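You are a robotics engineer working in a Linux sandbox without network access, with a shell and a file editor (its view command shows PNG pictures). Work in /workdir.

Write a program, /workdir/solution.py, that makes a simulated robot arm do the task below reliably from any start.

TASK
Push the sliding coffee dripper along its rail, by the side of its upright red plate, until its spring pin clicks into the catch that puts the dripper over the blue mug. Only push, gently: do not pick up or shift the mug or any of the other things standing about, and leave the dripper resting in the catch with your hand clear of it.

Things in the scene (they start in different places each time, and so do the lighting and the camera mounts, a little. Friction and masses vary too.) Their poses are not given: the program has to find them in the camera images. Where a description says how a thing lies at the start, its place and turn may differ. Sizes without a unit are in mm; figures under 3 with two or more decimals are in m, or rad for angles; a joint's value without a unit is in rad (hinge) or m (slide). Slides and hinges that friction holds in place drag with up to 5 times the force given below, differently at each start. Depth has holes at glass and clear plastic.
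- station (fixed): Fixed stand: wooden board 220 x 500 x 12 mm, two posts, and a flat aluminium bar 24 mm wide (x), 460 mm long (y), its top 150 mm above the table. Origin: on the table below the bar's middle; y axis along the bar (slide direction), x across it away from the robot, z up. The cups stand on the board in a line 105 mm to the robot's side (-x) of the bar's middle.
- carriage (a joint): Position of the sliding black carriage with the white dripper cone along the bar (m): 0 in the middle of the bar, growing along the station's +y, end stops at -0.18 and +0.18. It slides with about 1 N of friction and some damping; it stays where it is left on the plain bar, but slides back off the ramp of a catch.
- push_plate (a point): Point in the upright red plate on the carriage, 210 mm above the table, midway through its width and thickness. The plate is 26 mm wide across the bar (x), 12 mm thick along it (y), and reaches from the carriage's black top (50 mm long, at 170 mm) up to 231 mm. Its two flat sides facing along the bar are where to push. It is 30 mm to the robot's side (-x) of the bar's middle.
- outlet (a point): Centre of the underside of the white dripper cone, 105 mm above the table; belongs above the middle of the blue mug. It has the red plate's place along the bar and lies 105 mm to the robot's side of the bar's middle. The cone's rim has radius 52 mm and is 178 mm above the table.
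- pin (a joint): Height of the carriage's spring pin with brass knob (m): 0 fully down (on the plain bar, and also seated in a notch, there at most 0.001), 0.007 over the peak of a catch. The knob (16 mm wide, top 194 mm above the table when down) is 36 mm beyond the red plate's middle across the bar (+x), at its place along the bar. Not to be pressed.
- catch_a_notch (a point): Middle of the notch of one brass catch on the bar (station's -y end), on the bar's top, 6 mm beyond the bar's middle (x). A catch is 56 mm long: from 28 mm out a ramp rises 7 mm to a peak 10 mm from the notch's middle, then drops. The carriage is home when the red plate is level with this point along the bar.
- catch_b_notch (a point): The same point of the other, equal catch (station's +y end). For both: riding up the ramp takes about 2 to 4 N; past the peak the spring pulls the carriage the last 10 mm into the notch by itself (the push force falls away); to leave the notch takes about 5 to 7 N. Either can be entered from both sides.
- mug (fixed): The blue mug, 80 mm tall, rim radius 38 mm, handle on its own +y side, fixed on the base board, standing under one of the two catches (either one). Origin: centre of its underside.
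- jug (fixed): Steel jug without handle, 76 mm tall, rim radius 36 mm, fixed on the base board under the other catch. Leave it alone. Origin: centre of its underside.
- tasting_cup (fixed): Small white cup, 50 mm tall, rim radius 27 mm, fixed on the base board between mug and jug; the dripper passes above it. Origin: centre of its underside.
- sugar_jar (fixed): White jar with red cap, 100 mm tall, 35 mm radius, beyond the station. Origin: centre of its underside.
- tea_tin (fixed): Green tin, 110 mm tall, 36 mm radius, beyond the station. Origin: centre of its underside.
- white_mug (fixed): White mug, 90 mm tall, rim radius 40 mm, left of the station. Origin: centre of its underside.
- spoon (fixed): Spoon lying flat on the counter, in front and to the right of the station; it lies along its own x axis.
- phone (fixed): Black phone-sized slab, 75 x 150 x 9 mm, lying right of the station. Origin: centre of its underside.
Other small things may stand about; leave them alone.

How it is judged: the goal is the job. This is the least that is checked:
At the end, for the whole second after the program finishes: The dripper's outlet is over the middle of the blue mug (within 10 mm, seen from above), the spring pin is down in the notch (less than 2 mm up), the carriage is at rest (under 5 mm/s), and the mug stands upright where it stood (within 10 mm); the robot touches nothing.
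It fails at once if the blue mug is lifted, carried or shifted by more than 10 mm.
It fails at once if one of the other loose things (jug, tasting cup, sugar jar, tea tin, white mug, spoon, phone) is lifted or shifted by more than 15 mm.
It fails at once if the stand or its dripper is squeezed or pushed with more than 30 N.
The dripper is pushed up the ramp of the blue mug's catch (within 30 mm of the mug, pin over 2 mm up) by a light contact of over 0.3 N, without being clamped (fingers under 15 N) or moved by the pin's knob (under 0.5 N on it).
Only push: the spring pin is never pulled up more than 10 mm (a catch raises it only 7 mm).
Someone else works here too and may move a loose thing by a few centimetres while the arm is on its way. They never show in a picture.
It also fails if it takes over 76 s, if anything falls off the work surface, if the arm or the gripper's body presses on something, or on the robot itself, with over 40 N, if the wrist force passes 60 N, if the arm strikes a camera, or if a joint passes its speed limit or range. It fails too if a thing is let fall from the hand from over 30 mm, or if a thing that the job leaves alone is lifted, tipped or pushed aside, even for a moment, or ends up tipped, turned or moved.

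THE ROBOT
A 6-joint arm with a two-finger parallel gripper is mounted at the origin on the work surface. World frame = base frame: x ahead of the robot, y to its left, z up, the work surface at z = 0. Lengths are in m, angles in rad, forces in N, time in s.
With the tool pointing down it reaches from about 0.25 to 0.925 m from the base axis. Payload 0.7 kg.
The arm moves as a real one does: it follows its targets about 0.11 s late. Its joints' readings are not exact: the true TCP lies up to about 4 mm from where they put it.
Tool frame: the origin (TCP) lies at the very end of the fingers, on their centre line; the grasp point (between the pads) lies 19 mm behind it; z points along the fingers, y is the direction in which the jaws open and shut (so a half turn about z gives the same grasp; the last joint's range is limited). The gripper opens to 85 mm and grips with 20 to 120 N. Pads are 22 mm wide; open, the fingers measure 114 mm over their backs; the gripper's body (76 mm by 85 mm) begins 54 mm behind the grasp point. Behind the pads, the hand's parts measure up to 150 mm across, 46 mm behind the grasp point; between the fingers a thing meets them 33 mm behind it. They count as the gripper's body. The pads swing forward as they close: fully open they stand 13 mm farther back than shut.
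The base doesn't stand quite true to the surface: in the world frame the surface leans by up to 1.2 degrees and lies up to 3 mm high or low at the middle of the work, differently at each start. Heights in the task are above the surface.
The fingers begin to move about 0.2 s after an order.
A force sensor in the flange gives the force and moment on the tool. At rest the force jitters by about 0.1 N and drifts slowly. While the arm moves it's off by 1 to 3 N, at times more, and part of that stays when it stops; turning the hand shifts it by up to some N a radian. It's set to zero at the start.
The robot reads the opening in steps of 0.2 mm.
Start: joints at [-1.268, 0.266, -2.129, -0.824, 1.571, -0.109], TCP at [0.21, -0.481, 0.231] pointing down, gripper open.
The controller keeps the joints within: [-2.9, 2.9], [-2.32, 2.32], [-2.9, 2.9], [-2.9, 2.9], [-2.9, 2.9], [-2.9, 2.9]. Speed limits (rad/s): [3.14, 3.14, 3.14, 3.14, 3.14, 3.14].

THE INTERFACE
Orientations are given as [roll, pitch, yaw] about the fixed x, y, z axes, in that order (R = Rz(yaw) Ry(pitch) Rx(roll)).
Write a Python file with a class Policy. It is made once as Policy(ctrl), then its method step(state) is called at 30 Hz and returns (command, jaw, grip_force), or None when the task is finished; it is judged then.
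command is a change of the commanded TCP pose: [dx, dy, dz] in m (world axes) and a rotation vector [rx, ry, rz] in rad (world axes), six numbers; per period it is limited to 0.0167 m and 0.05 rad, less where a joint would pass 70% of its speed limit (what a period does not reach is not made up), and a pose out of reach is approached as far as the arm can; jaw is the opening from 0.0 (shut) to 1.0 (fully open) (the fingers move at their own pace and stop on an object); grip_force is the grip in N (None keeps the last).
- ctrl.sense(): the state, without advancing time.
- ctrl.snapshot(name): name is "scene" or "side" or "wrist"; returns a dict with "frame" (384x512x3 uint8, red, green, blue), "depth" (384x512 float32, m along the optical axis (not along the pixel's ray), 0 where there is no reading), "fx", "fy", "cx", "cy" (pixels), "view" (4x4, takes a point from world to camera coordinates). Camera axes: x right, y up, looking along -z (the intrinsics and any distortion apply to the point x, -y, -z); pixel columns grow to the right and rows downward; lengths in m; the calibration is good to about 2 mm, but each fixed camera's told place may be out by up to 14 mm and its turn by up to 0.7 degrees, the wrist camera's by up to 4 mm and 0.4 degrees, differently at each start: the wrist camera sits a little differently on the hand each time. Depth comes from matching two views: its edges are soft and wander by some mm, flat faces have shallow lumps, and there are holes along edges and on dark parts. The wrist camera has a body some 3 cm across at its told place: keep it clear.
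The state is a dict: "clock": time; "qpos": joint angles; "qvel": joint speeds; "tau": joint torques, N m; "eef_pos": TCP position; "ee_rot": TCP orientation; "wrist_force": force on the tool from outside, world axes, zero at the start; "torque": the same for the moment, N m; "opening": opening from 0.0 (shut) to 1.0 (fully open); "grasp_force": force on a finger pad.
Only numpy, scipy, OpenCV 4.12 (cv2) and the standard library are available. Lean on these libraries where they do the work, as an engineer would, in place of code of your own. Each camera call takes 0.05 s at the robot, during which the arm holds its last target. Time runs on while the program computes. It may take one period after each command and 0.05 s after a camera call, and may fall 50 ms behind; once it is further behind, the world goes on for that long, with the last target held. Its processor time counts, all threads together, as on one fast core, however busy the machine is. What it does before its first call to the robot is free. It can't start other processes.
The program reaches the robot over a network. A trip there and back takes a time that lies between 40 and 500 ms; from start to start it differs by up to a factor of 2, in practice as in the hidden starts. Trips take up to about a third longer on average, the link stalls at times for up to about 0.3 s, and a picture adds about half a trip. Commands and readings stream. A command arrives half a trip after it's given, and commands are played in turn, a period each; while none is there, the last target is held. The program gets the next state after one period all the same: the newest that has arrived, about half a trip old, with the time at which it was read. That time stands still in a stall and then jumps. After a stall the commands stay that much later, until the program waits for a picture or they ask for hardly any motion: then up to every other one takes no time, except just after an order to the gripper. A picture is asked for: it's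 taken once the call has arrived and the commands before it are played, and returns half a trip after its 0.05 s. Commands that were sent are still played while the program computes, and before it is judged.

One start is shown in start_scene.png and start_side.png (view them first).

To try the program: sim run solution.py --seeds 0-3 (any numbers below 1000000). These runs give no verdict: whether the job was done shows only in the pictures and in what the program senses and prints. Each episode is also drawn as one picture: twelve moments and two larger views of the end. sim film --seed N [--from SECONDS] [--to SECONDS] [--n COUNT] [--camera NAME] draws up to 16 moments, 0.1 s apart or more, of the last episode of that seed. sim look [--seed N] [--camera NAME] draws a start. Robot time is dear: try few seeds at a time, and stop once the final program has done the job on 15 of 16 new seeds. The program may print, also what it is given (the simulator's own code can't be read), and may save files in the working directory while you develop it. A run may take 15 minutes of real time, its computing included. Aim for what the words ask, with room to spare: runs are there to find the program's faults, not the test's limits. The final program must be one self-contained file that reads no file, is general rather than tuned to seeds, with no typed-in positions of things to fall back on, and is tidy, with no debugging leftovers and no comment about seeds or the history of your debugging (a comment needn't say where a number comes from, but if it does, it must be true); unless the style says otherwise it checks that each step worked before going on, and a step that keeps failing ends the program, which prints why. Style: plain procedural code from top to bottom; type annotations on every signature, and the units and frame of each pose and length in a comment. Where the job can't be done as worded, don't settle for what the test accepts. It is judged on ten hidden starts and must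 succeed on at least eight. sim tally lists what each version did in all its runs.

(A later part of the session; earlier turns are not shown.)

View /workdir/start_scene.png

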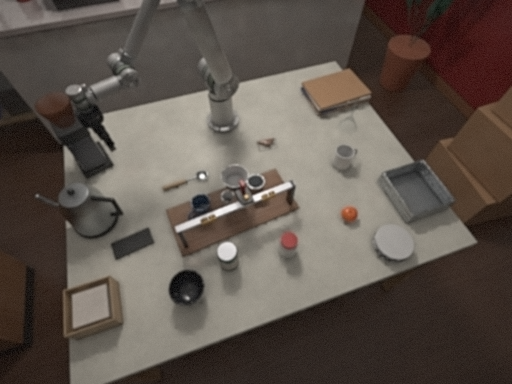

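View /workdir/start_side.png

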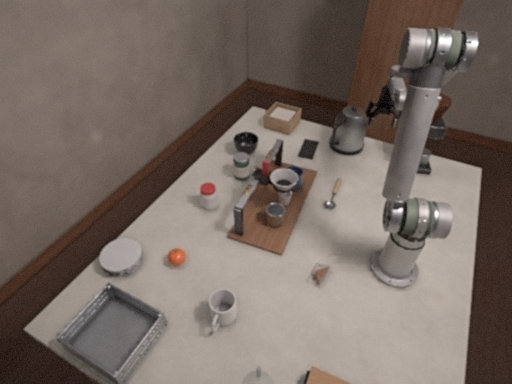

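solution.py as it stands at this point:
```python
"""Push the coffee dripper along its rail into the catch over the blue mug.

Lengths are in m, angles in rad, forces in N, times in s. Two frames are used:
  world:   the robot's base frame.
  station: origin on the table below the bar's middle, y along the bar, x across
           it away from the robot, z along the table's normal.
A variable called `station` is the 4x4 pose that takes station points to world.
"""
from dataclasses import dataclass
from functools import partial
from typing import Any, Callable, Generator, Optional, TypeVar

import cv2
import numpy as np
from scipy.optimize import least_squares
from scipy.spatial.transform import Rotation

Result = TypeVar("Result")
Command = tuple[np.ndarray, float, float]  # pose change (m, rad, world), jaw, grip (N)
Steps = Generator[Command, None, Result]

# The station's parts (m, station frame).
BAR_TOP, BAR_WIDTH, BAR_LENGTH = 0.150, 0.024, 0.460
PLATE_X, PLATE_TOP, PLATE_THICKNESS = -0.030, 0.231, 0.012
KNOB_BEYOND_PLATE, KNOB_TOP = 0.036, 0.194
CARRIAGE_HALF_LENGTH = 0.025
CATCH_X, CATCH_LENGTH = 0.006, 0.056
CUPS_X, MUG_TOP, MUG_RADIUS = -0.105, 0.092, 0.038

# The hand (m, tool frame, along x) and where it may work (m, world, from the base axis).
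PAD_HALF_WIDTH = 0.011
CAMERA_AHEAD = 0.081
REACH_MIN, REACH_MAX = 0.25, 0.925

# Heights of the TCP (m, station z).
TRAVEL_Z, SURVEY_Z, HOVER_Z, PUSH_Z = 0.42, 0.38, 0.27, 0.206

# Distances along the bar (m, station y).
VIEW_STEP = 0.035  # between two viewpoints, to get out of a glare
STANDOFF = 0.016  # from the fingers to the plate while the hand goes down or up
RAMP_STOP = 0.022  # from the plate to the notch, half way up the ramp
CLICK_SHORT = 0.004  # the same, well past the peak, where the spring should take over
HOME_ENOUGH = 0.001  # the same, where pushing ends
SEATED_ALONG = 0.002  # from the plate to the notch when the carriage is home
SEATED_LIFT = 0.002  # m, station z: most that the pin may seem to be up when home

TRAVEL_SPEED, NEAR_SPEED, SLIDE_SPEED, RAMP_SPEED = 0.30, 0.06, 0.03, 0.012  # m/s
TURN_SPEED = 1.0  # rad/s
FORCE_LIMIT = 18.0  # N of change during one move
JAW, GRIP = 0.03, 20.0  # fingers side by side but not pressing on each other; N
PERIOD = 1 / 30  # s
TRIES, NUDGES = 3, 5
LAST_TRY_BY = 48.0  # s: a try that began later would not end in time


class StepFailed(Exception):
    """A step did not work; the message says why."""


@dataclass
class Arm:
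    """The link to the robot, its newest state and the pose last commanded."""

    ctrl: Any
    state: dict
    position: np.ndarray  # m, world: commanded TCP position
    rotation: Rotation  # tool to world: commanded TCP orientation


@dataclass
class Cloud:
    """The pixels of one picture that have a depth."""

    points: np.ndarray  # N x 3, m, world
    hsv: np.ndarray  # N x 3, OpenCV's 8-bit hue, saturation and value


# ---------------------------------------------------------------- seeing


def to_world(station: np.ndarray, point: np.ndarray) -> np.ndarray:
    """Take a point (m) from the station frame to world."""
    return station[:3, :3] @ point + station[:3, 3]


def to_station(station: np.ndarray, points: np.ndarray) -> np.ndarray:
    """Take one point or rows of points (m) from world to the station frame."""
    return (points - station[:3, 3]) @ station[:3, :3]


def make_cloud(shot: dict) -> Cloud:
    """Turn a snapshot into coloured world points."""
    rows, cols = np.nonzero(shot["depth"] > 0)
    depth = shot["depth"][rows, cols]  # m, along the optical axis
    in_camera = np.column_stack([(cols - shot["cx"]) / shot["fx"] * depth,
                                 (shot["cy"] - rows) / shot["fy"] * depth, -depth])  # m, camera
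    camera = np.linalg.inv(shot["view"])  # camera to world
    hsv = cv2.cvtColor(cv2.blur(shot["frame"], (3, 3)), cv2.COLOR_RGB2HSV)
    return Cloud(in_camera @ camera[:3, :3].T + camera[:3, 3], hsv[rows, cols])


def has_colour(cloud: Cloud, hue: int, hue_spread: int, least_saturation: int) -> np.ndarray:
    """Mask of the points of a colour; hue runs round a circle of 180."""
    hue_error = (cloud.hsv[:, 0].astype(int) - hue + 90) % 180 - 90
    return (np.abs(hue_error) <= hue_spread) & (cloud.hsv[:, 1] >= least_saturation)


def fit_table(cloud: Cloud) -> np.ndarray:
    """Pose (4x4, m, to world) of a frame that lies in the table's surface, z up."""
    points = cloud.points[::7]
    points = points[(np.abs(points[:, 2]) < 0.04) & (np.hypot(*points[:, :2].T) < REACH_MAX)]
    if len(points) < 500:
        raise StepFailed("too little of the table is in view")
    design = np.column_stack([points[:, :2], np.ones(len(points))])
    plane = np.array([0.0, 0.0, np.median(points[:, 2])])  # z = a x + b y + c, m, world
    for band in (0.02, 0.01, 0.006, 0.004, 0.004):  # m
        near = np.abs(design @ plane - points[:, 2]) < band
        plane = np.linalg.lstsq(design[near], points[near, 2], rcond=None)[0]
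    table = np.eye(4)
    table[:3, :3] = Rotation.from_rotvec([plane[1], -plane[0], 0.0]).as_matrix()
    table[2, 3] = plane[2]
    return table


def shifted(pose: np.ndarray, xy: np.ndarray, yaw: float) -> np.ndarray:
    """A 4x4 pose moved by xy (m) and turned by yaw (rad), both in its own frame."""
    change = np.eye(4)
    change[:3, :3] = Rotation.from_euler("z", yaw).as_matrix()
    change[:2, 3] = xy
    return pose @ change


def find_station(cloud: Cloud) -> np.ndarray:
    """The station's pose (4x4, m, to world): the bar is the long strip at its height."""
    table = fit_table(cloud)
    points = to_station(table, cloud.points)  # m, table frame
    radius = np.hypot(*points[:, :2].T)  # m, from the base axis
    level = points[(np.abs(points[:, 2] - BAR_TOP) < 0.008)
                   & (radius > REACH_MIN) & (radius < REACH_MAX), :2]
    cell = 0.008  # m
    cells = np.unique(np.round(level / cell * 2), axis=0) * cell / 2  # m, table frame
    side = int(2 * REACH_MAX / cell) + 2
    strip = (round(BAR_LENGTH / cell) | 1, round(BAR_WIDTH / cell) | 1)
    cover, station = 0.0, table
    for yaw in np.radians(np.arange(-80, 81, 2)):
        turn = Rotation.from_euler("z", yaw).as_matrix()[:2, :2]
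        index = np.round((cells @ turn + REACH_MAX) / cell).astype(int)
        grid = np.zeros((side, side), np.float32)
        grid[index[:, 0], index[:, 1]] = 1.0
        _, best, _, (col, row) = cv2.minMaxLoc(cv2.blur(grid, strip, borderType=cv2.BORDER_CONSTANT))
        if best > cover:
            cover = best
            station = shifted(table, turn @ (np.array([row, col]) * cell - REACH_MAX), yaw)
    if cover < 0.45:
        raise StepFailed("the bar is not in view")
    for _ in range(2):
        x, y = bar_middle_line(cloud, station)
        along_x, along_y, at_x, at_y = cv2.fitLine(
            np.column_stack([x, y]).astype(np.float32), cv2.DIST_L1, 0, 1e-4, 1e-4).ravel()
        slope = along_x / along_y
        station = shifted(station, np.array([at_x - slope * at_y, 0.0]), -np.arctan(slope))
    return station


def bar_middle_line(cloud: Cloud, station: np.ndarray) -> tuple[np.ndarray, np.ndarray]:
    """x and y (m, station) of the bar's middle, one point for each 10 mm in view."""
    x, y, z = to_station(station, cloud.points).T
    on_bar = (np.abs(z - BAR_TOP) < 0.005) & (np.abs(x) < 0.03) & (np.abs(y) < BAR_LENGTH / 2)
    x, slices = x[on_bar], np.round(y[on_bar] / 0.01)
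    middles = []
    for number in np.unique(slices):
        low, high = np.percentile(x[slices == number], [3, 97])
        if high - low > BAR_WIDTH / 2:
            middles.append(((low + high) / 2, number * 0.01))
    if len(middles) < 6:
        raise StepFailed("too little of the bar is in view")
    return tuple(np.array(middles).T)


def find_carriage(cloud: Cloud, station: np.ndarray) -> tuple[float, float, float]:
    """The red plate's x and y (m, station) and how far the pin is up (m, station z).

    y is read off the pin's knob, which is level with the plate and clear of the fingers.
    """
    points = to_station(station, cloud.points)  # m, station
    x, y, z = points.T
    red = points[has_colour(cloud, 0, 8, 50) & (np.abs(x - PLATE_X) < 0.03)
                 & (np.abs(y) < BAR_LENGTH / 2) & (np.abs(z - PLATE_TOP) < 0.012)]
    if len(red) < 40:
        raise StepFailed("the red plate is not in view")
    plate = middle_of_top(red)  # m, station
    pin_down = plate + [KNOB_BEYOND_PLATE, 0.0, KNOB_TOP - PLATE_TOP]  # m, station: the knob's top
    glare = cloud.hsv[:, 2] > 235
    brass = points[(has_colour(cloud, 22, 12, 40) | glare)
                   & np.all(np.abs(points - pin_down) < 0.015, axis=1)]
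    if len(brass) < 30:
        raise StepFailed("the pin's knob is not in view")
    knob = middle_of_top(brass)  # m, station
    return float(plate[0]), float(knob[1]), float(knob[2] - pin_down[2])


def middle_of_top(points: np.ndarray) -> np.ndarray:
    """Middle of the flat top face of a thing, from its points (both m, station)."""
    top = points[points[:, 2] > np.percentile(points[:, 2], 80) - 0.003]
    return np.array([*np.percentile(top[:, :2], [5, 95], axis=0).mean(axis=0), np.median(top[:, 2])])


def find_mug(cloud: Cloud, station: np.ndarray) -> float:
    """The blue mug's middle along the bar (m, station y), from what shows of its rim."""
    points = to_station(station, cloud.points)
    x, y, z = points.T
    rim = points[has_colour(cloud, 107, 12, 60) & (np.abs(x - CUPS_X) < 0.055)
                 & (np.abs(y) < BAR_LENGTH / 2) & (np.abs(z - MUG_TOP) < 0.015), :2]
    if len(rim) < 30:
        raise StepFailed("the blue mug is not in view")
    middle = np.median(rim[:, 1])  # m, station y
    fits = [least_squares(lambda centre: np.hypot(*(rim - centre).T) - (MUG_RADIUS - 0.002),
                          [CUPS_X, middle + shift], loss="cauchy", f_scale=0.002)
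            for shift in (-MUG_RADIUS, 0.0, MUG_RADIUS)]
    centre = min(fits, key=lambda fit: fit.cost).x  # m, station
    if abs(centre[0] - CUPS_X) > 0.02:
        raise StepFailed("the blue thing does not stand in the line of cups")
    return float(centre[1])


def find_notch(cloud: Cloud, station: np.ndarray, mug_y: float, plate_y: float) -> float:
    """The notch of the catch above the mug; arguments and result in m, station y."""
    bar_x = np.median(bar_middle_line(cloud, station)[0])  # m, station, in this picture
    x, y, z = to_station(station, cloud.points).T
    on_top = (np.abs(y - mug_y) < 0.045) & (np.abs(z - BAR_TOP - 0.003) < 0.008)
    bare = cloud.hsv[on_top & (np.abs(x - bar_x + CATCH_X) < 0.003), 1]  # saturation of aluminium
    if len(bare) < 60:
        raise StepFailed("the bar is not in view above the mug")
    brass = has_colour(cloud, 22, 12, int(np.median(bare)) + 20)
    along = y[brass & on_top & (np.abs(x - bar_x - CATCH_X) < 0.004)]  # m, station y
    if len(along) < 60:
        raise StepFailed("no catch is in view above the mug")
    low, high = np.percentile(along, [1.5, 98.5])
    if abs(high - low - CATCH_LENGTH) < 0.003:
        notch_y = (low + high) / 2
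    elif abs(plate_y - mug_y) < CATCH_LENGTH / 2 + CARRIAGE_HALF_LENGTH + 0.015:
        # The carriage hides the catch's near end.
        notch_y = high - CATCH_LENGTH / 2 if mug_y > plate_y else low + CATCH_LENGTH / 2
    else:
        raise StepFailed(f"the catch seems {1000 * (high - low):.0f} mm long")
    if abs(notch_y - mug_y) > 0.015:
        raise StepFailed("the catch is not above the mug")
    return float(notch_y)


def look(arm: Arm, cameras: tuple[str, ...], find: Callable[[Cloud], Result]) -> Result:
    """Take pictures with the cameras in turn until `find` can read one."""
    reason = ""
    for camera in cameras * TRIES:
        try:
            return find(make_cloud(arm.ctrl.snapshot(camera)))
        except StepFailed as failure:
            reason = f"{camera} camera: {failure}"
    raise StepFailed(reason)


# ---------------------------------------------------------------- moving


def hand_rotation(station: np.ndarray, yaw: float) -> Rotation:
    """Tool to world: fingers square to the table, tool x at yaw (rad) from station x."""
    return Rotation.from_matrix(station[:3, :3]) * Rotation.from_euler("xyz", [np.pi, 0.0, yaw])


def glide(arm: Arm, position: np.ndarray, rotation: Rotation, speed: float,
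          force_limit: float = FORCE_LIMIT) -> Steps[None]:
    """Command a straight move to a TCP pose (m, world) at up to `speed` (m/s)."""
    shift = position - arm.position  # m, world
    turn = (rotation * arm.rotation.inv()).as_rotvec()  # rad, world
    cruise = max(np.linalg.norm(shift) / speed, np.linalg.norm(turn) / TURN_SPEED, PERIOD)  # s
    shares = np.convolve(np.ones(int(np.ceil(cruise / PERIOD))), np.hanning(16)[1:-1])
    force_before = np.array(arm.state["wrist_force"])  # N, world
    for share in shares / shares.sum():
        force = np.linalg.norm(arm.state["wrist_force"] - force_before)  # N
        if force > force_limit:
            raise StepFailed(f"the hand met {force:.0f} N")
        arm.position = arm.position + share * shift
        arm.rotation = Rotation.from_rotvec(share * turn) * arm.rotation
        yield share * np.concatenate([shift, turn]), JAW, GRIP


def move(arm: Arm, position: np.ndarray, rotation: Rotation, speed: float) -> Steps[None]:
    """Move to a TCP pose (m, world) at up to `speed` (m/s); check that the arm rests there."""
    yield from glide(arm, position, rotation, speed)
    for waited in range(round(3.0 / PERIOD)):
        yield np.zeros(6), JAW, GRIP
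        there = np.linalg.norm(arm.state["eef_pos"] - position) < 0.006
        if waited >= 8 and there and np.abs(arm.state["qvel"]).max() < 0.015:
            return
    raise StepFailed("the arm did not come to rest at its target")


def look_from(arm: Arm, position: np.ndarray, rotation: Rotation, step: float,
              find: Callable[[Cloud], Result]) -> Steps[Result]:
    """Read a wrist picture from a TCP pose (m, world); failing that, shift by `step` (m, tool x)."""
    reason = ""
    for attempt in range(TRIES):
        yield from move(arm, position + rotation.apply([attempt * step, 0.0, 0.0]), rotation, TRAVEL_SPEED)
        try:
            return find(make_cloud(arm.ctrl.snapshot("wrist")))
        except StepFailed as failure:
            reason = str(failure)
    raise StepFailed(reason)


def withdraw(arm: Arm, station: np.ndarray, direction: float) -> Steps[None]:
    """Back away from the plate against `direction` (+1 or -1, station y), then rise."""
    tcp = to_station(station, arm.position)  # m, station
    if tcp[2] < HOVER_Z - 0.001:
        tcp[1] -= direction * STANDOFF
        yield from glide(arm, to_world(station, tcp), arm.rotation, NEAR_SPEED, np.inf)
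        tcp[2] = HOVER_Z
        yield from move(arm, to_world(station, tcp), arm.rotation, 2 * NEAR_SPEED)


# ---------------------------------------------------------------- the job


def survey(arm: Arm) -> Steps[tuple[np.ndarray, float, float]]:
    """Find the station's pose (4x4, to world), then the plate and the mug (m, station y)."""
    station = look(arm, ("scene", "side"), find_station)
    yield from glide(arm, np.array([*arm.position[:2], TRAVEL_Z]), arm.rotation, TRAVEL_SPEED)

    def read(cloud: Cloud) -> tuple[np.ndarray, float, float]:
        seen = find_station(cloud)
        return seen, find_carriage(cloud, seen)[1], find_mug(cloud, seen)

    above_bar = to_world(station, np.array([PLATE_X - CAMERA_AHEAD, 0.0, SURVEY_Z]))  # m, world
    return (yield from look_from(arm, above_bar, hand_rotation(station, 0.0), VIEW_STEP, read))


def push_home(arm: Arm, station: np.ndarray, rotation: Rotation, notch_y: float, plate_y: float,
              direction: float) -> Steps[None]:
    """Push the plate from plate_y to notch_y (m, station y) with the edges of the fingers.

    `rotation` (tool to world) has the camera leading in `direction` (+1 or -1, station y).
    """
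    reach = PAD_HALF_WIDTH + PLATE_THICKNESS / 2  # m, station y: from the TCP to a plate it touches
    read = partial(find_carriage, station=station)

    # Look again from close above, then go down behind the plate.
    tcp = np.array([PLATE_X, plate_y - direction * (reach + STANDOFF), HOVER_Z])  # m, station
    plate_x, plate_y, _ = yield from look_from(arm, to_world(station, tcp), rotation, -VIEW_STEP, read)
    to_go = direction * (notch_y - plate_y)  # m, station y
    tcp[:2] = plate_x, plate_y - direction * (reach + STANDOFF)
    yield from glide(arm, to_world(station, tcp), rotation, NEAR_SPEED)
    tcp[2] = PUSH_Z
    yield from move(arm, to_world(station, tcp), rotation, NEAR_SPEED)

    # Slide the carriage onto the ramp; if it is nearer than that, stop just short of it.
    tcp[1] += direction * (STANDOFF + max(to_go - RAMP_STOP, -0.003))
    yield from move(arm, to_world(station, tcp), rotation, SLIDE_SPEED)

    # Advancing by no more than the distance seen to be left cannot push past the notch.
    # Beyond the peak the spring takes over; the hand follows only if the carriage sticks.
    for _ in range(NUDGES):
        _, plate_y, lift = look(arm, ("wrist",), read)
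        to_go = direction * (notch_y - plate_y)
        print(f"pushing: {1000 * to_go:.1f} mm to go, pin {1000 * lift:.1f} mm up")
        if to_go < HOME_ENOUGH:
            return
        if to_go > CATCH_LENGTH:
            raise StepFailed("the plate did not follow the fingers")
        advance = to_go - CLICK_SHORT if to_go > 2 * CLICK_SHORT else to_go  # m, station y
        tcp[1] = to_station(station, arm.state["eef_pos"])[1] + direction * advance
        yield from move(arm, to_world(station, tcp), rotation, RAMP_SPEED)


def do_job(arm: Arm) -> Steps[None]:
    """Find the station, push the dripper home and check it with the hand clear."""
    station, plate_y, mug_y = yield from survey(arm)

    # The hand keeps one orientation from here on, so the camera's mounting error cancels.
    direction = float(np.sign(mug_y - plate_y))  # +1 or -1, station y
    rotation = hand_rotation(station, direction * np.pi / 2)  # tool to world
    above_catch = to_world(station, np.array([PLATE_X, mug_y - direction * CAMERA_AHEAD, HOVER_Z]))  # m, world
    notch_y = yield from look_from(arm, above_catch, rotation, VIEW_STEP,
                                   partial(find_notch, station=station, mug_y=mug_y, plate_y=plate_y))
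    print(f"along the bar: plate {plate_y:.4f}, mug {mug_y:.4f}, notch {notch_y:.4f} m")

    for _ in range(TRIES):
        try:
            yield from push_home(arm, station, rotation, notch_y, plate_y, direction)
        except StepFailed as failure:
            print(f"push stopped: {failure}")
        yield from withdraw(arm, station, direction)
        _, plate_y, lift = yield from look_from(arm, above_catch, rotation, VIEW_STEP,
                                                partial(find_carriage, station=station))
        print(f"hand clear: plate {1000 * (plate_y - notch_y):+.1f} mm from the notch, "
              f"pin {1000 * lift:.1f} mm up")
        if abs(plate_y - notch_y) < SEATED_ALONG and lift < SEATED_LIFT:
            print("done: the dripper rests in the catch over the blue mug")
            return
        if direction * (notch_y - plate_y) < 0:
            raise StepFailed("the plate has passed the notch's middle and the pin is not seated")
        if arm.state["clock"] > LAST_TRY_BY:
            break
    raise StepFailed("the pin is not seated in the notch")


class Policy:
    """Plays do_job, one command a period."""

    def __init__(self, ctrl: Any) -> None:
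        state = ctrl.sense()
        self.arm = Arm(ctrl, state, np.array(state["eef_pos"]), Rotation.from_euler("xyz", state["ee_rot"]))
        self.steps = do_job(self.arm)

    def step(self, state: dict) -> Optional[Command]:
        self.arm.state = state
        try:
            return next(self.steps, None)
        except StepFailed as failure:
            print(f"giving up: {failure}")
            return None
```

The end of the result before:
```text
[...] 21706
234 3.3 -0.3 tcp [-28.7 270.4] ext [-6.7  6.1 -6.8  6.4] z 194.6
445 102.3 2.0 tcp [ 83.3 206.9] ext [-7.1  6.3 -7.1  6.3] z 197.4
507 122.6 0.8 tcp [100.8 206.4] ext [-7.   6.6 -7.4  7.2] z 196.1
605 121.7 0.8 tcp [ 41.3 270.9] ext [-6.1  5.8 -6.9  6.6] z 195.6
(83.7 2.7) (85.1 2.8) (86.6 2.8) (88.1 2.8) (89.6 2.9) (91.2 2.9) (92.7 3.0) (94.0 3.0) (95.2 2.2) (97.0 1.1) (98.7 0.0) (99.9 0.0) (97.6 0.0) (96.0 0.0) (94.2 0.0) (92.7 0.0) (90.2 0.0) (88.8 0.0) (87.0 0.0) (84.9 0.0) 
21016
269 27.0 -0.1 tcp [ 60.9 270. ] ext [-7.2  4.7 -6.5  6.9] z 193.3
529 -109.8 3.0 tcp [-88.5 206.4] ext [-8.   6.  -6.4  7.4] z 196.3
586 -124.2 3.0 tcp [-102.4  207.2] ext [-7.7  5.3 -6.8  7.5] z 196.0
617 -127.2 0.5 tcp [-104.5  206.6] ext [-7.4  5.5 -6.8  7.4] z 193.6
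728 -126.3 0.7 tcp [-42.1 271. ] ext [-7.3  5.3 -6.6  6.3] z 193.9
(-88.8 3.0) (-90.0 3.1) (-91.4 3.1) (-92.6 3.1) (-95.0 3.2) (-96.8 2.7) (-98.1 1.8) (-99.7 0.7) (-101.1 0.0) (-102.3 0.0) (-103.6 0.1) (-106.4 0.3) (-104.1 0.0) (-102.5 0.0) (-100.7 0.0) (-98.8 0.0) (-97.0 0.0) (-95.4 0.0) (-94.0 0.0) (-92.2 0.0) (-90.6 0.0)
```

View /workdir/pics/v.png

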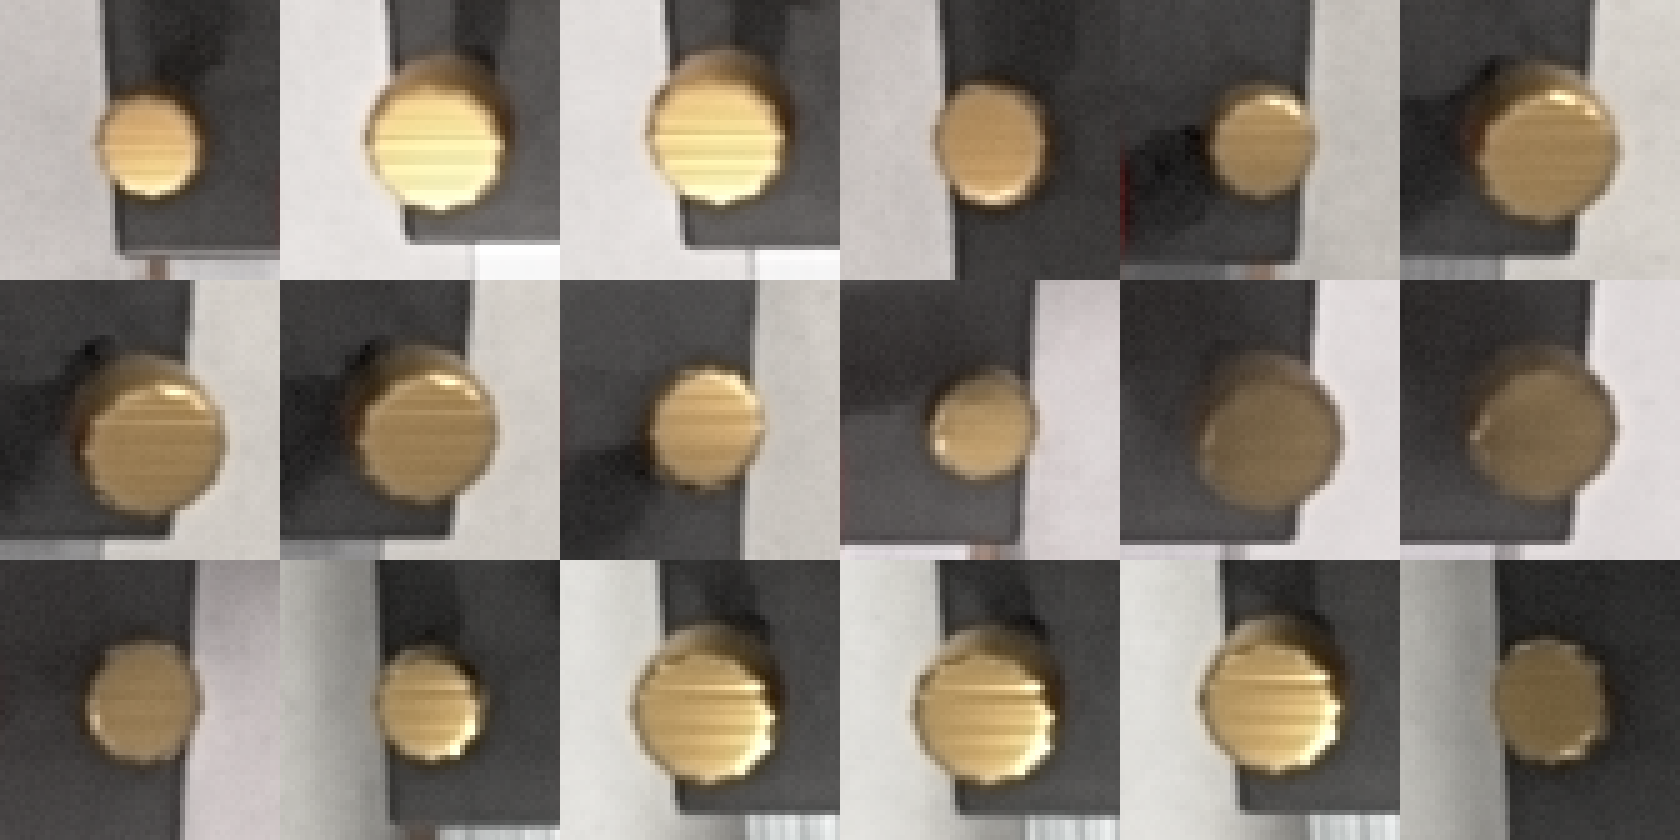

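```bash
cd /workdir; python3 - <<'E'
s=open('solution.py').read()
def rep(a,b):
    global s
    assert s.count(a)==1,a
    s=s.replace(a,b)
rep("CLICK_SHORT = 0.004","CLICK_SHORT = 0.005")
rep("HOME_ENOUGH = 0.001  # the same, where pushing ends\n","HOME_ENOUGH = 0.0007  # the same, where pushing ends\nKNOB_SIDE = 0.0009  # how much farther on the knob seems while pushing, when its side shows\n")
rep("SEATED_ALONG = 0.002","SEATED_ALONG = 0.0015")
rep("SEATED_LIFT = 0.002","SEATED_LIFT = 0.0015")
rep("LAST_TRY_BY = 48.0  # s: a try that began later would not end in time","LAST_TRY_BY = 45.0  # s: a try that began later might not end in time")
rep('''        to_go = direction * (notch_y - plate_y)
        print''','''        to_go = direction * (notch_y - plate_y) + KNOB_SIDE
        print''')
rep('''        advance = to_go - CLICK_SHORT if to_go > 2 * CLICK_SHORT else to_go  # m, station y
        tcp[1] = to_station(station, arm.state["eef_pos"])[1] + direction * advance
''','''        tcp[1] += direction * (to_go - CLICK_SHORT if to_go > 2 * CLICK_SHORT else to_go)
''')
rep('''    # Advancing by no more than the distance seen to be left cannot push past the notch.
    # Beyond''','''    # Advance by no more than the distance seen to be left, so as not to push through the notch.
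    # Beyond''')
open('solution.py','w').write(s)
E
cat solution.py logger.txt > dev.py; sim run dev.py --seeds 3,6,7,8 || sim run dev.py --seeds 6-9
```

```text
seed 3: ran (27.19 s)
  peaks (forces smoothed over 0.04 s; joint_speed as a share of its limit): {'wrist_N': 9.69, 'joint_speed': 0.3}
  printed:
    along the bar: plate 0.0075, mug 0.1020, notch 0.1033 m
    pushing: 23.6 mm to go, pin 1.2 mm up
    pushing: 3.3 mm to go, pin 2.5 mm up
    pushing: 0.1 mm to go, pin -0.1 mm up
    hand clear: plate -0.5 mm from the notch, pin 0.1 mm up
    done: the dripper rests in the catch over the blue mug
    data/r_20669.pkl
seed 6: ran (30.59 s)
  peaks (forces smoothed over 0.04 s; joint_speed as a share of its limit): {'wrist_N': 9.68, 'joint_speed': 0.3}
  printed:
    along the bar: plate 0.0044, mug -0.1116, notch -0.1122 m
    pushing: 21.8 mm to go, pin 1.9 mm up
    pushing: 4.1 mm to go, pin 3.1 mm up
    pushing: 0.5 mm to go, pin -0.3 mm up
    hand clear: plate +1.2 mm from the notch, pin 0.6 mm up
    done: the dripper rests in the catch over the blue mug
    data/r_23798.pkl
seed 7: ran (32.4 s, 0.05 s of it while the program computed)
  peaks (forces smoothed over 0.04 s; joint_speed as a share of its limit): {'wrist_N': 8.65, 'joint_speed': 0.3}
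  printed:
    along the bar: plate 0.0052, mug 0.1184, notch 0.1188 m
    pushing: 22.6 mm to go, pin 1.9 mm up
    pushing: 3.9 mm to go, pin 3.1 mm up
    pushing: 0.9 mm to go, pin 0.6 mm up
    pushing: -0.2 mm to go, pin -0.2 mm up
    hand clear: plate -0.3 mm from the notch, pin 0.1 mm up
    done: the dripper rests in the catch over the blue mug
    data/r_23117.pkl
seed 8: ran (33.04 s)
  peaks (forces smoothed over 0.04 s; joint_speed as a share of its limit): {'wrist_N': 10.06, 'joint_speed': 0.3}
  printed:
    along the bar: plate -0.0290, mug 0.1136, notch 0.1147 m
    pushing: 24.6 mm to go, pin 1.1 mm up
    pushing: 3.5 mm to go, pin 2.5 mm up
    pushing: -0.0 mm to go, pin -0.2 mm up
    hand clear: plate -0.4 mm from the notch, pin 0.0 mm up
    done: the dripper rests in the catch over the blue mug
    data/r_18667.pkl
seed 3 drawn, picture: /workdir/pics/film_14_3.png
seed 6 drawn, picture: /workdir/pics/film_14_6.png
seed 7 drawn, picture: /workdir/pics/film_14_7.png
seed 8 drawn, picture: /workdir/pics/film_14_8.png
4 run
```

```bash
cd /workdir; sed -i 's/HOME_ENOUGH = 0.0007/HOME_ENOUGH = 0.0005/' solution.py
python3 - <<'E'
s=open('solution.py').read()
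s=s.replace("        if to_go < HOME_ENOUGH:","        if to_go < 0.006 and not FIRED:\n            FIRED.append(1); raise StepFailed('injected')\n        if to_go < HOME_ENOUGH:")+"\nFIRED=[]\n"
open('dev.py','w').write(s)
E
sim run dev.py --seeds 6; sim film --seed 6 --from 13 --to 27 --n 8 --camera wrist
```

```bash
cd /workdir; cat solution.py; awk 'length>110' solution.py
```

```text
seed 6: ran (43.36 s)
  peaks (forces smoothed over 0.04 s; joint_speed as a share of its limit): {'wrist_N': 9.68, 'joint_speed': 0.3}
  printed:
    along the bar: plate 0.0044, mug -0.1116, notch -0.1122 m
    pushing: 21.8 mm to go, pin 1.9 mm up
    pushing: 4.1 mm to go, pin 3.1 mm up
    push stopped: injected
    hand clear: plate +4.7 mm from the notch, pin 3.6 mm up
    pushing: 3.9 mm to go, pin 3.1 mm up
    pushing: 2.4 mm to go, pin 1.8 mm up
    pushing: -0.1 mm to go, pin -0.3 mm up
    hand clear: plate +0.3 mm from the notch, pin 0.1 mm up
    done: the dripper rests in the catch over the blue mug
seed 6 drawn, picture: /workdir/pics/film_15_6.png
1 run
picture: /workdir/pics/part_0_6.png
```

```text
"""Push the coffee dripper along its rail into the catch over the blue mug.

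Lengths are in m, angles in rad, forces in N, times in s. Two frames are used:
  world:   the robot's base frame.
  station: origin on the table below the bar's middle, y along the bar, x across
           it away from the robot, z along the table's normal.
A variable called `station` is the 4x4 pose that takes station points to world.
"""
from dataclasses import dataclass
from functools import partial
from typing import Any, Callable, Generator, Optional, TypeVar

import cv2
import numpy as np
from scipy.optimize import least_squares
from scipy.spatial.transform import Rotation

Result = TypeVar("Result")
Command = tuple[np.ndarray, float, float]  # pose change (m, rad, world), jaw, grip (N)
Steps = Generator[Command, None, Result]

# The station's parts (m, station frame).
BAR_TOP, BAR_WIDTH, BAR_LENGTH = 0.150, 0.024, 0.460
PLATE_X, PLATE_TOP, PLATE_THICKNESS = -0.030, 0.231, 0.012
KNOB_BEYOND_PLATE, KNOB_TOP = 0.036, 0.194
CARRIAGE_HALF_LENGTH = 0.025
CATCH_X, CATCH_LENGTH = 0.006, 0.056
CUPS_X, MUG_TOP, MUG_RADIUS = -0.105, 0.092, 0.038

# The hand (m, tool frame, along x) and where it may work (m, world, from the base axis).
PAD_HALF_WIDTH = 0.011
CAMERA_AHEAD = 0.081
REACH_MIN, REACH_MAX = 0.25, 0.925

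# Heights of the TCP (m, station z).
TRAVEL_Z, SURVEY_Z, HOVER_Z, PUSH_Z = 0.42, 0.38, 0.27, 0.206

# Distances along the bar (m, station y).
VIEW_STEP = 0.035  # between two viewpoints, to get out of a glare
STANDOFF = 0.016  # from the fingers to the plate while the hand goes down or up
RAMP_STOP = 0.022  # from the plate to the notch, half way up the ramp
CLICK_SHORT = 0.005  # the same, well past the peak, where the spring should take over
HOME_ENOUGH = 0.0005  # the same, where pushing ends
KNOB_SIDE = 0.0009  # how much farther on the knob seems while pushing, when its side shows
SEATED_ALONG = 0.0015  # from the plate to the notch when the carriage is home
SEATED_LIFT = 0.0015  # m, station z: most that the pin may seem to be up when home

TRAVEL_SPEED, NEAR_SPEED, SLIDE_SPEED, RAMP_SPEED = 0.30, 0.06, 0.03, 0.012  # m/s
TURN_SPEED = 1.0  # rad/s
FORCE_LIMIT = 18.0  # N of change during one move
JAW, GRIP = 0.03, 20.0  # fingers side by side but not pressing on each other; N
PERIOD = 1 / 30  # s
TRIES, NUDGES = 3, 5
LAST_TRY_BY = 45.0  # s: a try that began later might not end in time


class StepFailed(Exception):
    """A step did not work; the message says why."""


@dataclass
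class Arm:
    """The link to the robot, its newest state and the pose last commanded."""

    ctrl: Any
    state: dict
    position: np.ndarray  # m, world: commanded TCP position
    rotation: Rotation  # tool to world: commanded TCP orientation


@dataclass
class Cloud:
    """The pixels of one picture that have a depth."""

    points: np.ndarray  # N x 3, m, world
    hsv: np.ndarray  # N x 3, OpenCV's 8-bit hue, saturation and value


# ---------------------------------------------------------------- seeing


def to_world(station: np.ndarray, point: np.ndarray) -> np.ndarray:
    """Take a point (m) from the station frame to world."""
    return station[:3, :3] @ point + station[:3, 3]


def to_station(station: np.ndarray, points: np.ndarray) -> np.ndarray:
    """Take one point or rows of points (m) from world to the station frame."""
    return (points - station[:3, 3]) @ station[:3, :3]


def make_cloud(shot: dict) -> Cloud:
    """Turn a snapshot into coloured world points."""
    rows, cols = np.nonzero(shot["depth"] > 0)
    depth = shot["depth"][rows, cols]  # m, along the optical axis
    in_camera = np.column_stack([(cols - shot["cx"]) / shot["fx"] * depth,
                                 (shot["cy"] - rows) / shot["fy"] * depth, -depth])  # m, camera
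    camera = np.linalg.inv(shot["view"])  # camera to world
    hsv = cv2.cvtColor(cv2.blur(shot["frame"], (3, 3)), cv2.COLOR_RGB2HSV)
    return Cloud(in_camera @ camera[:3, :3].T + camera[:3, 3], hsv[rows, cols])


def has_colour(cloud: Cloud, hue: int, hue_spread: int, least_saturation: int) -> np.ndarray:
    """Mask of the points of a colour; hue runs round a circle of 180."""
    hue_error = (cloud.hsv[:, 0].astype(int) - hue + 90) % 180 - 90
    return (np.abs(hue_error) <= hue_spread) & (cloud.hsv[:, 1] >= least_saturation)


def fit_table(cloud: Cloud) -> np.ndarray:
    """Pose (4x4, m, to world) of a frame that lies in the table's surface, z up."""
    points = cloud.points[::7]
    points = points[(np.abs(points[:, 2]) < 0.04) & (np.hypot(*points[:, :2].T) < REACH_MAX)]
    if len(points) < 500:
        raise StepFailed("too little of the table is in view")
    design = np.column_stack([points[:, :2], np.ones(len(points))])
    plane = np.array([0.0, 0.0, np.median(points[:, 2])])  # z = a x + b y + c, m, world
    for band in (0.02, 0.01, 0.006, 0.004, 0.004):  # m
        near = np.abs(design @ plane - points[:, 2]) < band
        plane = np.linalg.lstsq(design[near], points[near, 2], rcond=None)[0]
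    table = np.eye(4)
    table[:3, :3] = Rotation.from_rotvec([plane[1], -plane[0], 0.0]).as_matrix()
    table[2, 3] = plane[2]
    return table


def shifted(pose: np.ndarray, xy: np.ndarray, yaw: float) -> np.ndarray:
    """A 4x4 pose moved by xy (m) and turned by yaw (rad), both in its own frame."""
    change = np.eye(4)
    change[:3, :3] = Rotation.from_euler("z", yaw).as_matrix()
    change[:2, 3] = xy
    return pose @ change


def find_station(cloud: Cloud) -> np.ndarray:
    """The station's pose (4x4, m, to world): the bar is the long strip at its height."""
    table = fit_table(cloud)
    points = to_station(table, cloud.points)  # m, table frame
    radius = np.hypot(*points[:, :2].T)  # m, from the base axis
    level = points[(np.abs(points[:, 2] - BAR_TOP) < 0.008)
                   & (radius > REACH_MIN) & (radius < REACH_MAX), :2]
    cell = 0.008  # m
    cells = np.unique(np.round(level / cell * 2), axis=0) * cell / 2  # m, table frame
    side = int(2 * REACH_MAX / cell) + 2
    strip = (round(BAR_LENGTH / cell) | 1, round(BAR_WIDTH / cell) | 1)
    cover, station = 0.0, table
    for yaw in np.radians(np.arange(-80, 81, 2)):
        turn = Rotation.from_euler("z", yaw).as_matrix()[:2, :2]
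        index = np.round((cells @ turn + REACH_MAX) / cell).astype(int)
        grid = np.zeros((side, side), np.float32)
        grid[index[:, 0], index[:, 1]] = 1.0
        _, best, _, (col, row) = cv2.minMaxLoc(cv2.blur(grid, strip, borderType=cv2.BORDER_CONSTANT))
        if best > cover:
            cover = best
            station = shifted(table, turn @ (np.array([row, col]) * cell - REACH_MAX), yaw)
    if cover < 0.45:
        raise StepFailed("the bar is not in view")
    for _ in range(2):
        x, y = bar_middle_line(cloud, station)
        along_x, along_y, at_x, at_y = cv2.fitLine(
            np.column_stack([x, y]).astype(np.float32), cv2.DIST_L1, 0, 1e-4, 1e-4).ravel()
        slope = along_x / along_y
        station = shifted(station, np.array([at_x - slope * at_y, 0.0]), -np.arctan(slope))
    return station


def bar_middle_line(cloud: Cloud, station: np.ndarray) -> tuple[np.ndarray, np.ndarray]:
    """x and y (m, station) of the bar's middle, one point for each 10 mm in view."""
    x, y, z = to_station(station, cloud.points).T
    on_bar = (np.abs(z - BAR_TOP) < 0.005) & (np.abs(x) < 0.03) & (np.abs(y) < BAR_LENGTH / 2)
    x, slices = x[on_bar], np.round(y[on_bar] / 0.01)
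    middles = []
    for number in np.unique(slices):
        low, high = np.percentile(x[slices == number], [3, 97])
        if high - low > BAR_WIDTH / 2:
            middles.append(((low + high) / 2, number * 0.01))
    if len(middles) < 6:
        raise StepFailed("too little of the bar is in view")
    return tuple(np.array(middles).T)


def find_carriage(cloud: Cloud, station: np.ndarray) -> tuple[float, float, float]:
    """The red plate's x and y (m, station) and how far the pin is up (m, station z).

    y is read off the pin's knob, which is level with the plate and clear of the fingers.
    """
    points = to_station(station, cloud.points)  # m, station
    x, y, z = points.T
    red = points[has_colour(cloud, 0, 8, 50) & (np.abs(x - PLATE_X) < 0.03)
                 & (np.abs(y) < BAR_LENGTH / 2) & (np.abs(z - PLATE_TOP) < 0.012)]
    if len(red) < 40:
        raise StepFailed("the red plate is not in view")
    plate = middle_of_top(red)  # m, station
    pin_down = plate + [KNOB_BEYOND_PLATE, 0.0, KNOB_TOP - PLATE_TOP]  # m, station: the knob's top
    glare = cloud.hsv[:, 2] > 235
    brass = points[(has_colour(cloud, 22, 12, 40) | glare)
                   & np.all(np.abs(points - pin_down) < 0.015, axis=1)]
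    if len(brass) < 30:
        raise StepFailed("the pin's knob is not in view")
    knob = middle_of_top(brass)  # m, station
    return float(plate[0]), float(knob[1]), float(knob[2] - pin_down[2])


def middle_of_top(points: np.ndarray) -> np.ndarray:
    """Middle of the flat top face of a thing, from its points (both m, station)."""
    top = points[points[:, 2] > np.percentile(points[:, 2], 80) - 0.003]
    return np.array([*np.percentile(top[:, :2], [5, 95], axis=0).mean(axis=0), np.median(top[:, 2])])


def find_mug(cloud: Cloud, station: np.ndarray) -> float:
    """The blue mug's middle along the bar (m, station y), from what shows of its rim."""
    points = to_station(station, cloud.points)
    x, y, z = points.T
    rim = points[has_colour(cloud, 107, 12, 60) & (np.abs(x - CUPS_X) < 0.055)
                 & (np.abs(y) < BAR_LENGTH / 2) & (np.abs(z - MUG_TOP) < 0.015), :2]
    if len(rim) < 30:
        raise StepFailed("the blue mug is not in view")
    middle = np.median(rim[:, 1])  # m, station y
    fits = [least_squares(lambda centre: np.hypot(*(rim - centre).T) - (MUG_RADIUS - 0.002),
                          [CUPS_X, middle + shift], loss="cauchy", f_scale=0.002)
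            for shift in (-MUG_RADIUS, 0.0, MUG_RADIUS)]
    centre = min(fits, key=lambda fit: fit.cost).x  # m, station
    if abs(centre[0] - CUPS_X) > 0.02:
        raise StepFailed("the blue thing does not stand in the line of cups")
    return float(centre[1])


def find_notch(cloud: Cloud, station: np.ndarray, mug_y: float, plate_y: float) -> float:
    """The notch of the catch above the mug; arguments and result in m, station y."""
    bar_x = np.median(bar_middle_line(cloud, station)[0])  # m, station, in this picture
    x, y, z = to_station(station, cloud.points).T
    on_top = (np.abs(y - mug_y) < 0.045) & (np.abs(z - BAR_TOP - 0.003) < 0.008)
    bare = cloud.hsv[on_top & (np.abs(x - bar_x + CATCH_X) < 0.003), 1]  # saturation of aluminium
    if len(bare) < 60:
        raise StepFailed("the bar is not in view above the mug")
    brass = has_colour(cloud, 22, 12, int(np.median(bare)) + 20)
    along = y[brass & on_top & (np.abs(x - bar_x - CATCH_X) < 0.004)]  # m, station y
    if len(along) < 60:
        raise StepFailed("no catch is in view above the mug")
    low, high = np.percentile(along, [1.5, 98.5])
    if abs(high - low - CATCH_LENGTH) < 0.003:
        notch_y = (low + high) / 2
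    elif abs(plate_y - mug_y) < CATCH_LENGTH / 2 + CARRIAGE_HALF_LENGTH + 0.015:
        # The carriage hides the catch's near end.
        notch_y = high - CATCH_LENGTH / 2 if mug_y > plate_y else low + CATCH_LENGTH / 2
    else:
        raise StepFailed(f"the catch seems {1000 * (high - low):.0f} mm long")
    if abs(notch_y - mug_y) > 0.015:
        raise StepFailed("the catch is not above the mug")
    return float(notch_y)


def look(arm: Arm, cameras: tuple[str, ...], find: Callable[[Cloud], Result]) -> Result:
    """Take pictures with the cameras in turn until `find` can read one."""
    reason = ""
    for camera in cameras * TRIES:
        try:
            return find(make_cloud(arm.ctrl.snapshot(camera)))
        except StepFailed as failure:
            reason = f"{camera} camera: {failure}"
    raise StepFailed(reason)


# ---------------------------------------------------------------- moving


def hand_rotation(station: np.ndarray, yaw: float) -> Rotation:
    """Tool to world: fingers square to the table, tool x at yaw (rad) from station x."""
    return Rotation.from_matrix(station[:3, :3]) * Rotation.from_euler("xyz", [np.pi, 0.0, yaw])


def glide(arm: Arm, position: np.ndarray, rotation: Rotation, speed: float,
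          force_limit: float = FORCE_LIMIT) -> Steps[None]:
    """Command a straight move to a TCP pose (m, world) at up to `speed` (m/s)."""
    shift = position - arm.position  # m, world
    turn = (rotation * arm.rotation.inv()).as_rotvec()  # rad, world
    cruise = max(np.linalg.norm(shift) / speed, np.linalg.norm(turn) / TURN_SPEED, PERIOD)  # s
    shares = np.convolve(np.ones(int(np.ceil(cruise / PERIOD))), np.hanning(16)[1:-1])
    force_before = np.array(arm.state["wrist_force"])  # N, world
    for share in shares / shares.sum():
        force = np.linalg.norm(arm.state["wrist_force"] - force_before)  # N
        if force > force_limit:
            raise StepFailed(f"the hand met {force:.0f} N")
        arm.position = arm.position + share * shift
        arm.rotation = Rotation.from_rotvec(share * turn) * arm.rotation
        yield share * np.concatenate([shift, turn]), JAW, GRIP


def move(arm: Arm, position: np.ndarray, rotation: Rotation, speed: float) -> Steps[None]:
    """Move to a TCP pose (m, world) at up to `speed` (m/s); check that the arm rests there."""
    yield from glide(arm, position, rotation, speed)
    for waited in range(round(3.0 / PERIOD)):
        yield np.zeros(6), JAW, GRIP
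        there = np.linalg.norm(arm.state["eef_pos"] - position) < 0.006
        if waited >= 8 and there and np.abs(arm.state["qvel"]).max() < 0.015:
            return
    raise StepFailed("the arm did not come to rest at its target")


def look_from(arm: Arm, position: np.ndarray, rotation: Rotation, step: float,
              find: Callable[[Cloud], Result]) -> Steps[Result]:
    """Read a wrist picture from a TCP pose (m, world); failing that, shift by `step` (m, tool x)."""
    reason = ""
    for attempt in range(TRIES):
        yield from move(arm, position + rotation.apply([attempt * step, 0.0, 0.0]), rotation, TRAVEL_SPEED)
        try:
            return find(make_cloud(arm.ctrl.snapshot("wrist")))
        except StepFailed as failure:
            reason = str(failure)
    raise StepFailed(reason)


def withdraw(arm: Arm, station: np.ndarray, direction: float) -> Steps[None]:
    """Back away from the plate against `direction` (+1 or -1, station y), then rise."""
    tcp = to_station(station, arm.position)  # m, station
    if tcp[2] < HOVER_Z - 0.001:
        tcp[1] -= direction * STANDOFF
        yield from glide(arm, to_world(station, tcp), arm.rotation, NEAR_SPEED, np.inf)
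        tcp[2] = HOVER_Z
        yield from move(arm, to_world(station, tcp), arm.rotation, 2 * NEAR_SPEED)


# ---------------------------------------------------------------- the job


def survey(arm: Arm) -> Steps[tuple[np.ndarray, float, float]]:
    """Find the station's pose (4x4, to world), then the plate and the mug (m, station y)."""
    station = look(arm, ("scene", "side"), find_station)
    yield from glide(arm, np.array([*arm.position[:2], TRAVEL_Z]), arm.rotation, TRAVEL_SPEED)

    def read(cloud: Cloud) -> tuple[np.ndarray, float, float]:
        seen = find_station(cloud)
        return seen, find_carriage(cloud, seen)[1], find_mug(cloud, seen)

    above_bar = to_world(station, np.array([PLATE_X - CAMERA_AHEAD, 0.0, SURVEY_Z]))  # m, world
    return (yield from look_from(arm, above_bar, hand_rotation(station, 0.0), VIEW_STEP, read))


def push_home(arm: Arm, station: np.ndarray, rotation: Rotation, notch_y: float, plate_y: float,
              direction: float) -> Steps[None]:
    """Push the plate from plate_y to notch_y (m, station y) with the edges of the fingers.

    `rotation` (tool to world) has the camera leading in `direction` (+1 or -1, station y).
    """
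    reach = PAD_HALF_WIDTH + PLATE_THICKNESS / 2  # m, station y: from the TCP to a plate it touches
    read = partial(find_carriage, station=station)

    # Look again from close above, then go down behind the plate.
    tcp = np.array([PLATE_X, plate_y - direction * (reach + STANDOFF), HOVER_Z])  # m, station
    plate_x, plate_y, _ = yield from look_from(arm, to_world(station, tcp), rotation, -VIEW_STEP, read)
    to_go = direction * (notch_y - plate_y)  # m, station y
    tcp[:2] = plate_x, plate_y - direction * (reach + STANDOFF)
    yield from glide(arm, to_world(station, tcp), rotation, NEAR_SPEED)
    tcp[2] = PUSH_Z
    yield from move(arm, to_world(station, tcp), rotation, NEAR_SPEED)

    # Slide the carriage onto the ramp; if it is nearer than that, stop just short of it.
    tcp[1] += direction * (STANDOFF + max(to_go - RAMP_STOP, -0.003))
    yield from move(arm, to_world(station, tcp), rotation, SLIDE_SPEED)

    # Advance by no more than the distance seen to be left, so as not to push through the notch.
    # Beyond the peak the spring takes over; the hand follows only if the carriage sticks.
    for _ in range(NUDGES):
        _, plate_y, lift = look(arm, ("wrist",), read)
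        to_go = direction * (notch_y - plate_y) + KNOB_SIDE
        print(f"pushing: {1000 * to_go:.1f} mm to go, pin {1000 * lift:.1f} mm up")
        if to_go < HOME_ENOUGH:
            return
        if to_go > CATCH_LENGTH:
            raise StepFailed("the plate did not follow the fingers")
        tcp[1] += direction * (to_go - CLICK_SHORT if to_go > 2 * CLICK_SHORT else to_go)
        yield from move(arm, to_world(station, tcp), rotation, RAMP_SPEED)


def do_job(arm: Arm) -> Steps[None]:
    """Find the station, push the dripper home and check it with the hand clear."""
    station, plate_y, mug_y = yield from survey(arm)

    # The hand keeps one orientation from here on, so the camera's mounting error cancels.
    direction = float(np.sign(mug_y - plate_y))  # +1 or -1, station y
    rotation = hand_rotation(station, direction * np.pi / 2)  # tool to world
    above_catch = to_world(station, np.array([PLATE_X, mug_y - direction * CAMERA_AHEAD, HOVER_Z]))  # m, world
    notch_y = yield from look_from(arm, above_catch, rotation, VIEW_STEP,
                                   partial(find_notch, station=station, mug_y=mug_y, plate_y=plate_y))
    print(f"along the bar: plate {plate_y:.4f}, mug {mug_y:.4f}, notch {notch_y:.4f} m")

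    for _ in range(TRIES):
        try:
            yield from push_home(arm, station, rotation, notch_y, plate_y, direction)
        except StepFailed as failure:
            print(f"push stopped: {failure}")
        yield from withdraw(arm, station, direction)
        _, plate_y, lift = yield from look_from(arm, above_catch, rotation, VIEW_STEP,
                                                partial(find_carriage, station=station))
        print(f"hand clear: plate {1000 * (plate_y - notch_y):+.1f} mm from the notch, "
              f"pin {1000 * lift:.1f} mm up")
        if abs(plate_y - notch_y) < SEATED_ALONG and lift < SEATED_LIFT:
            print("done: the dripper rests in the catch over the blue mug")
            return
        if direction * (notch_y - plate_y) < 0:
            raise StepFailed("the plate has passed the notch's middle and the pin is not seated")
        if arm.state["clock"] > LAST_TRY_BY:
            break
    raise StepFailed("the pin is not seated in the notch")


class Policy:
    """Plays do_job, one command a period."""

    def __init__(self, ctrl: Any) -> None:
        state = ctrl.sense()
        self.arm = Arm(ctrl, state, np.array(state["eef_pos"]), Rotation.from_euler("xyz", state["ee_rot"]))
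        self.steps = do_job(self.arm)

    def step(self, state: dict) -> Optional[Command]:
        self.arm.state = state
        try:
            return next(self.steps, None)
        except StepFailed as failure:
            print(f"giving up: {failure}")
            return None
    above_catch = to_world(station, np.array([PLATE_X, mug_y - direction * CAMERA_AHEAD, HOVER_Z]))  # m, world
```

View /workdir/pics/part_0_6.png

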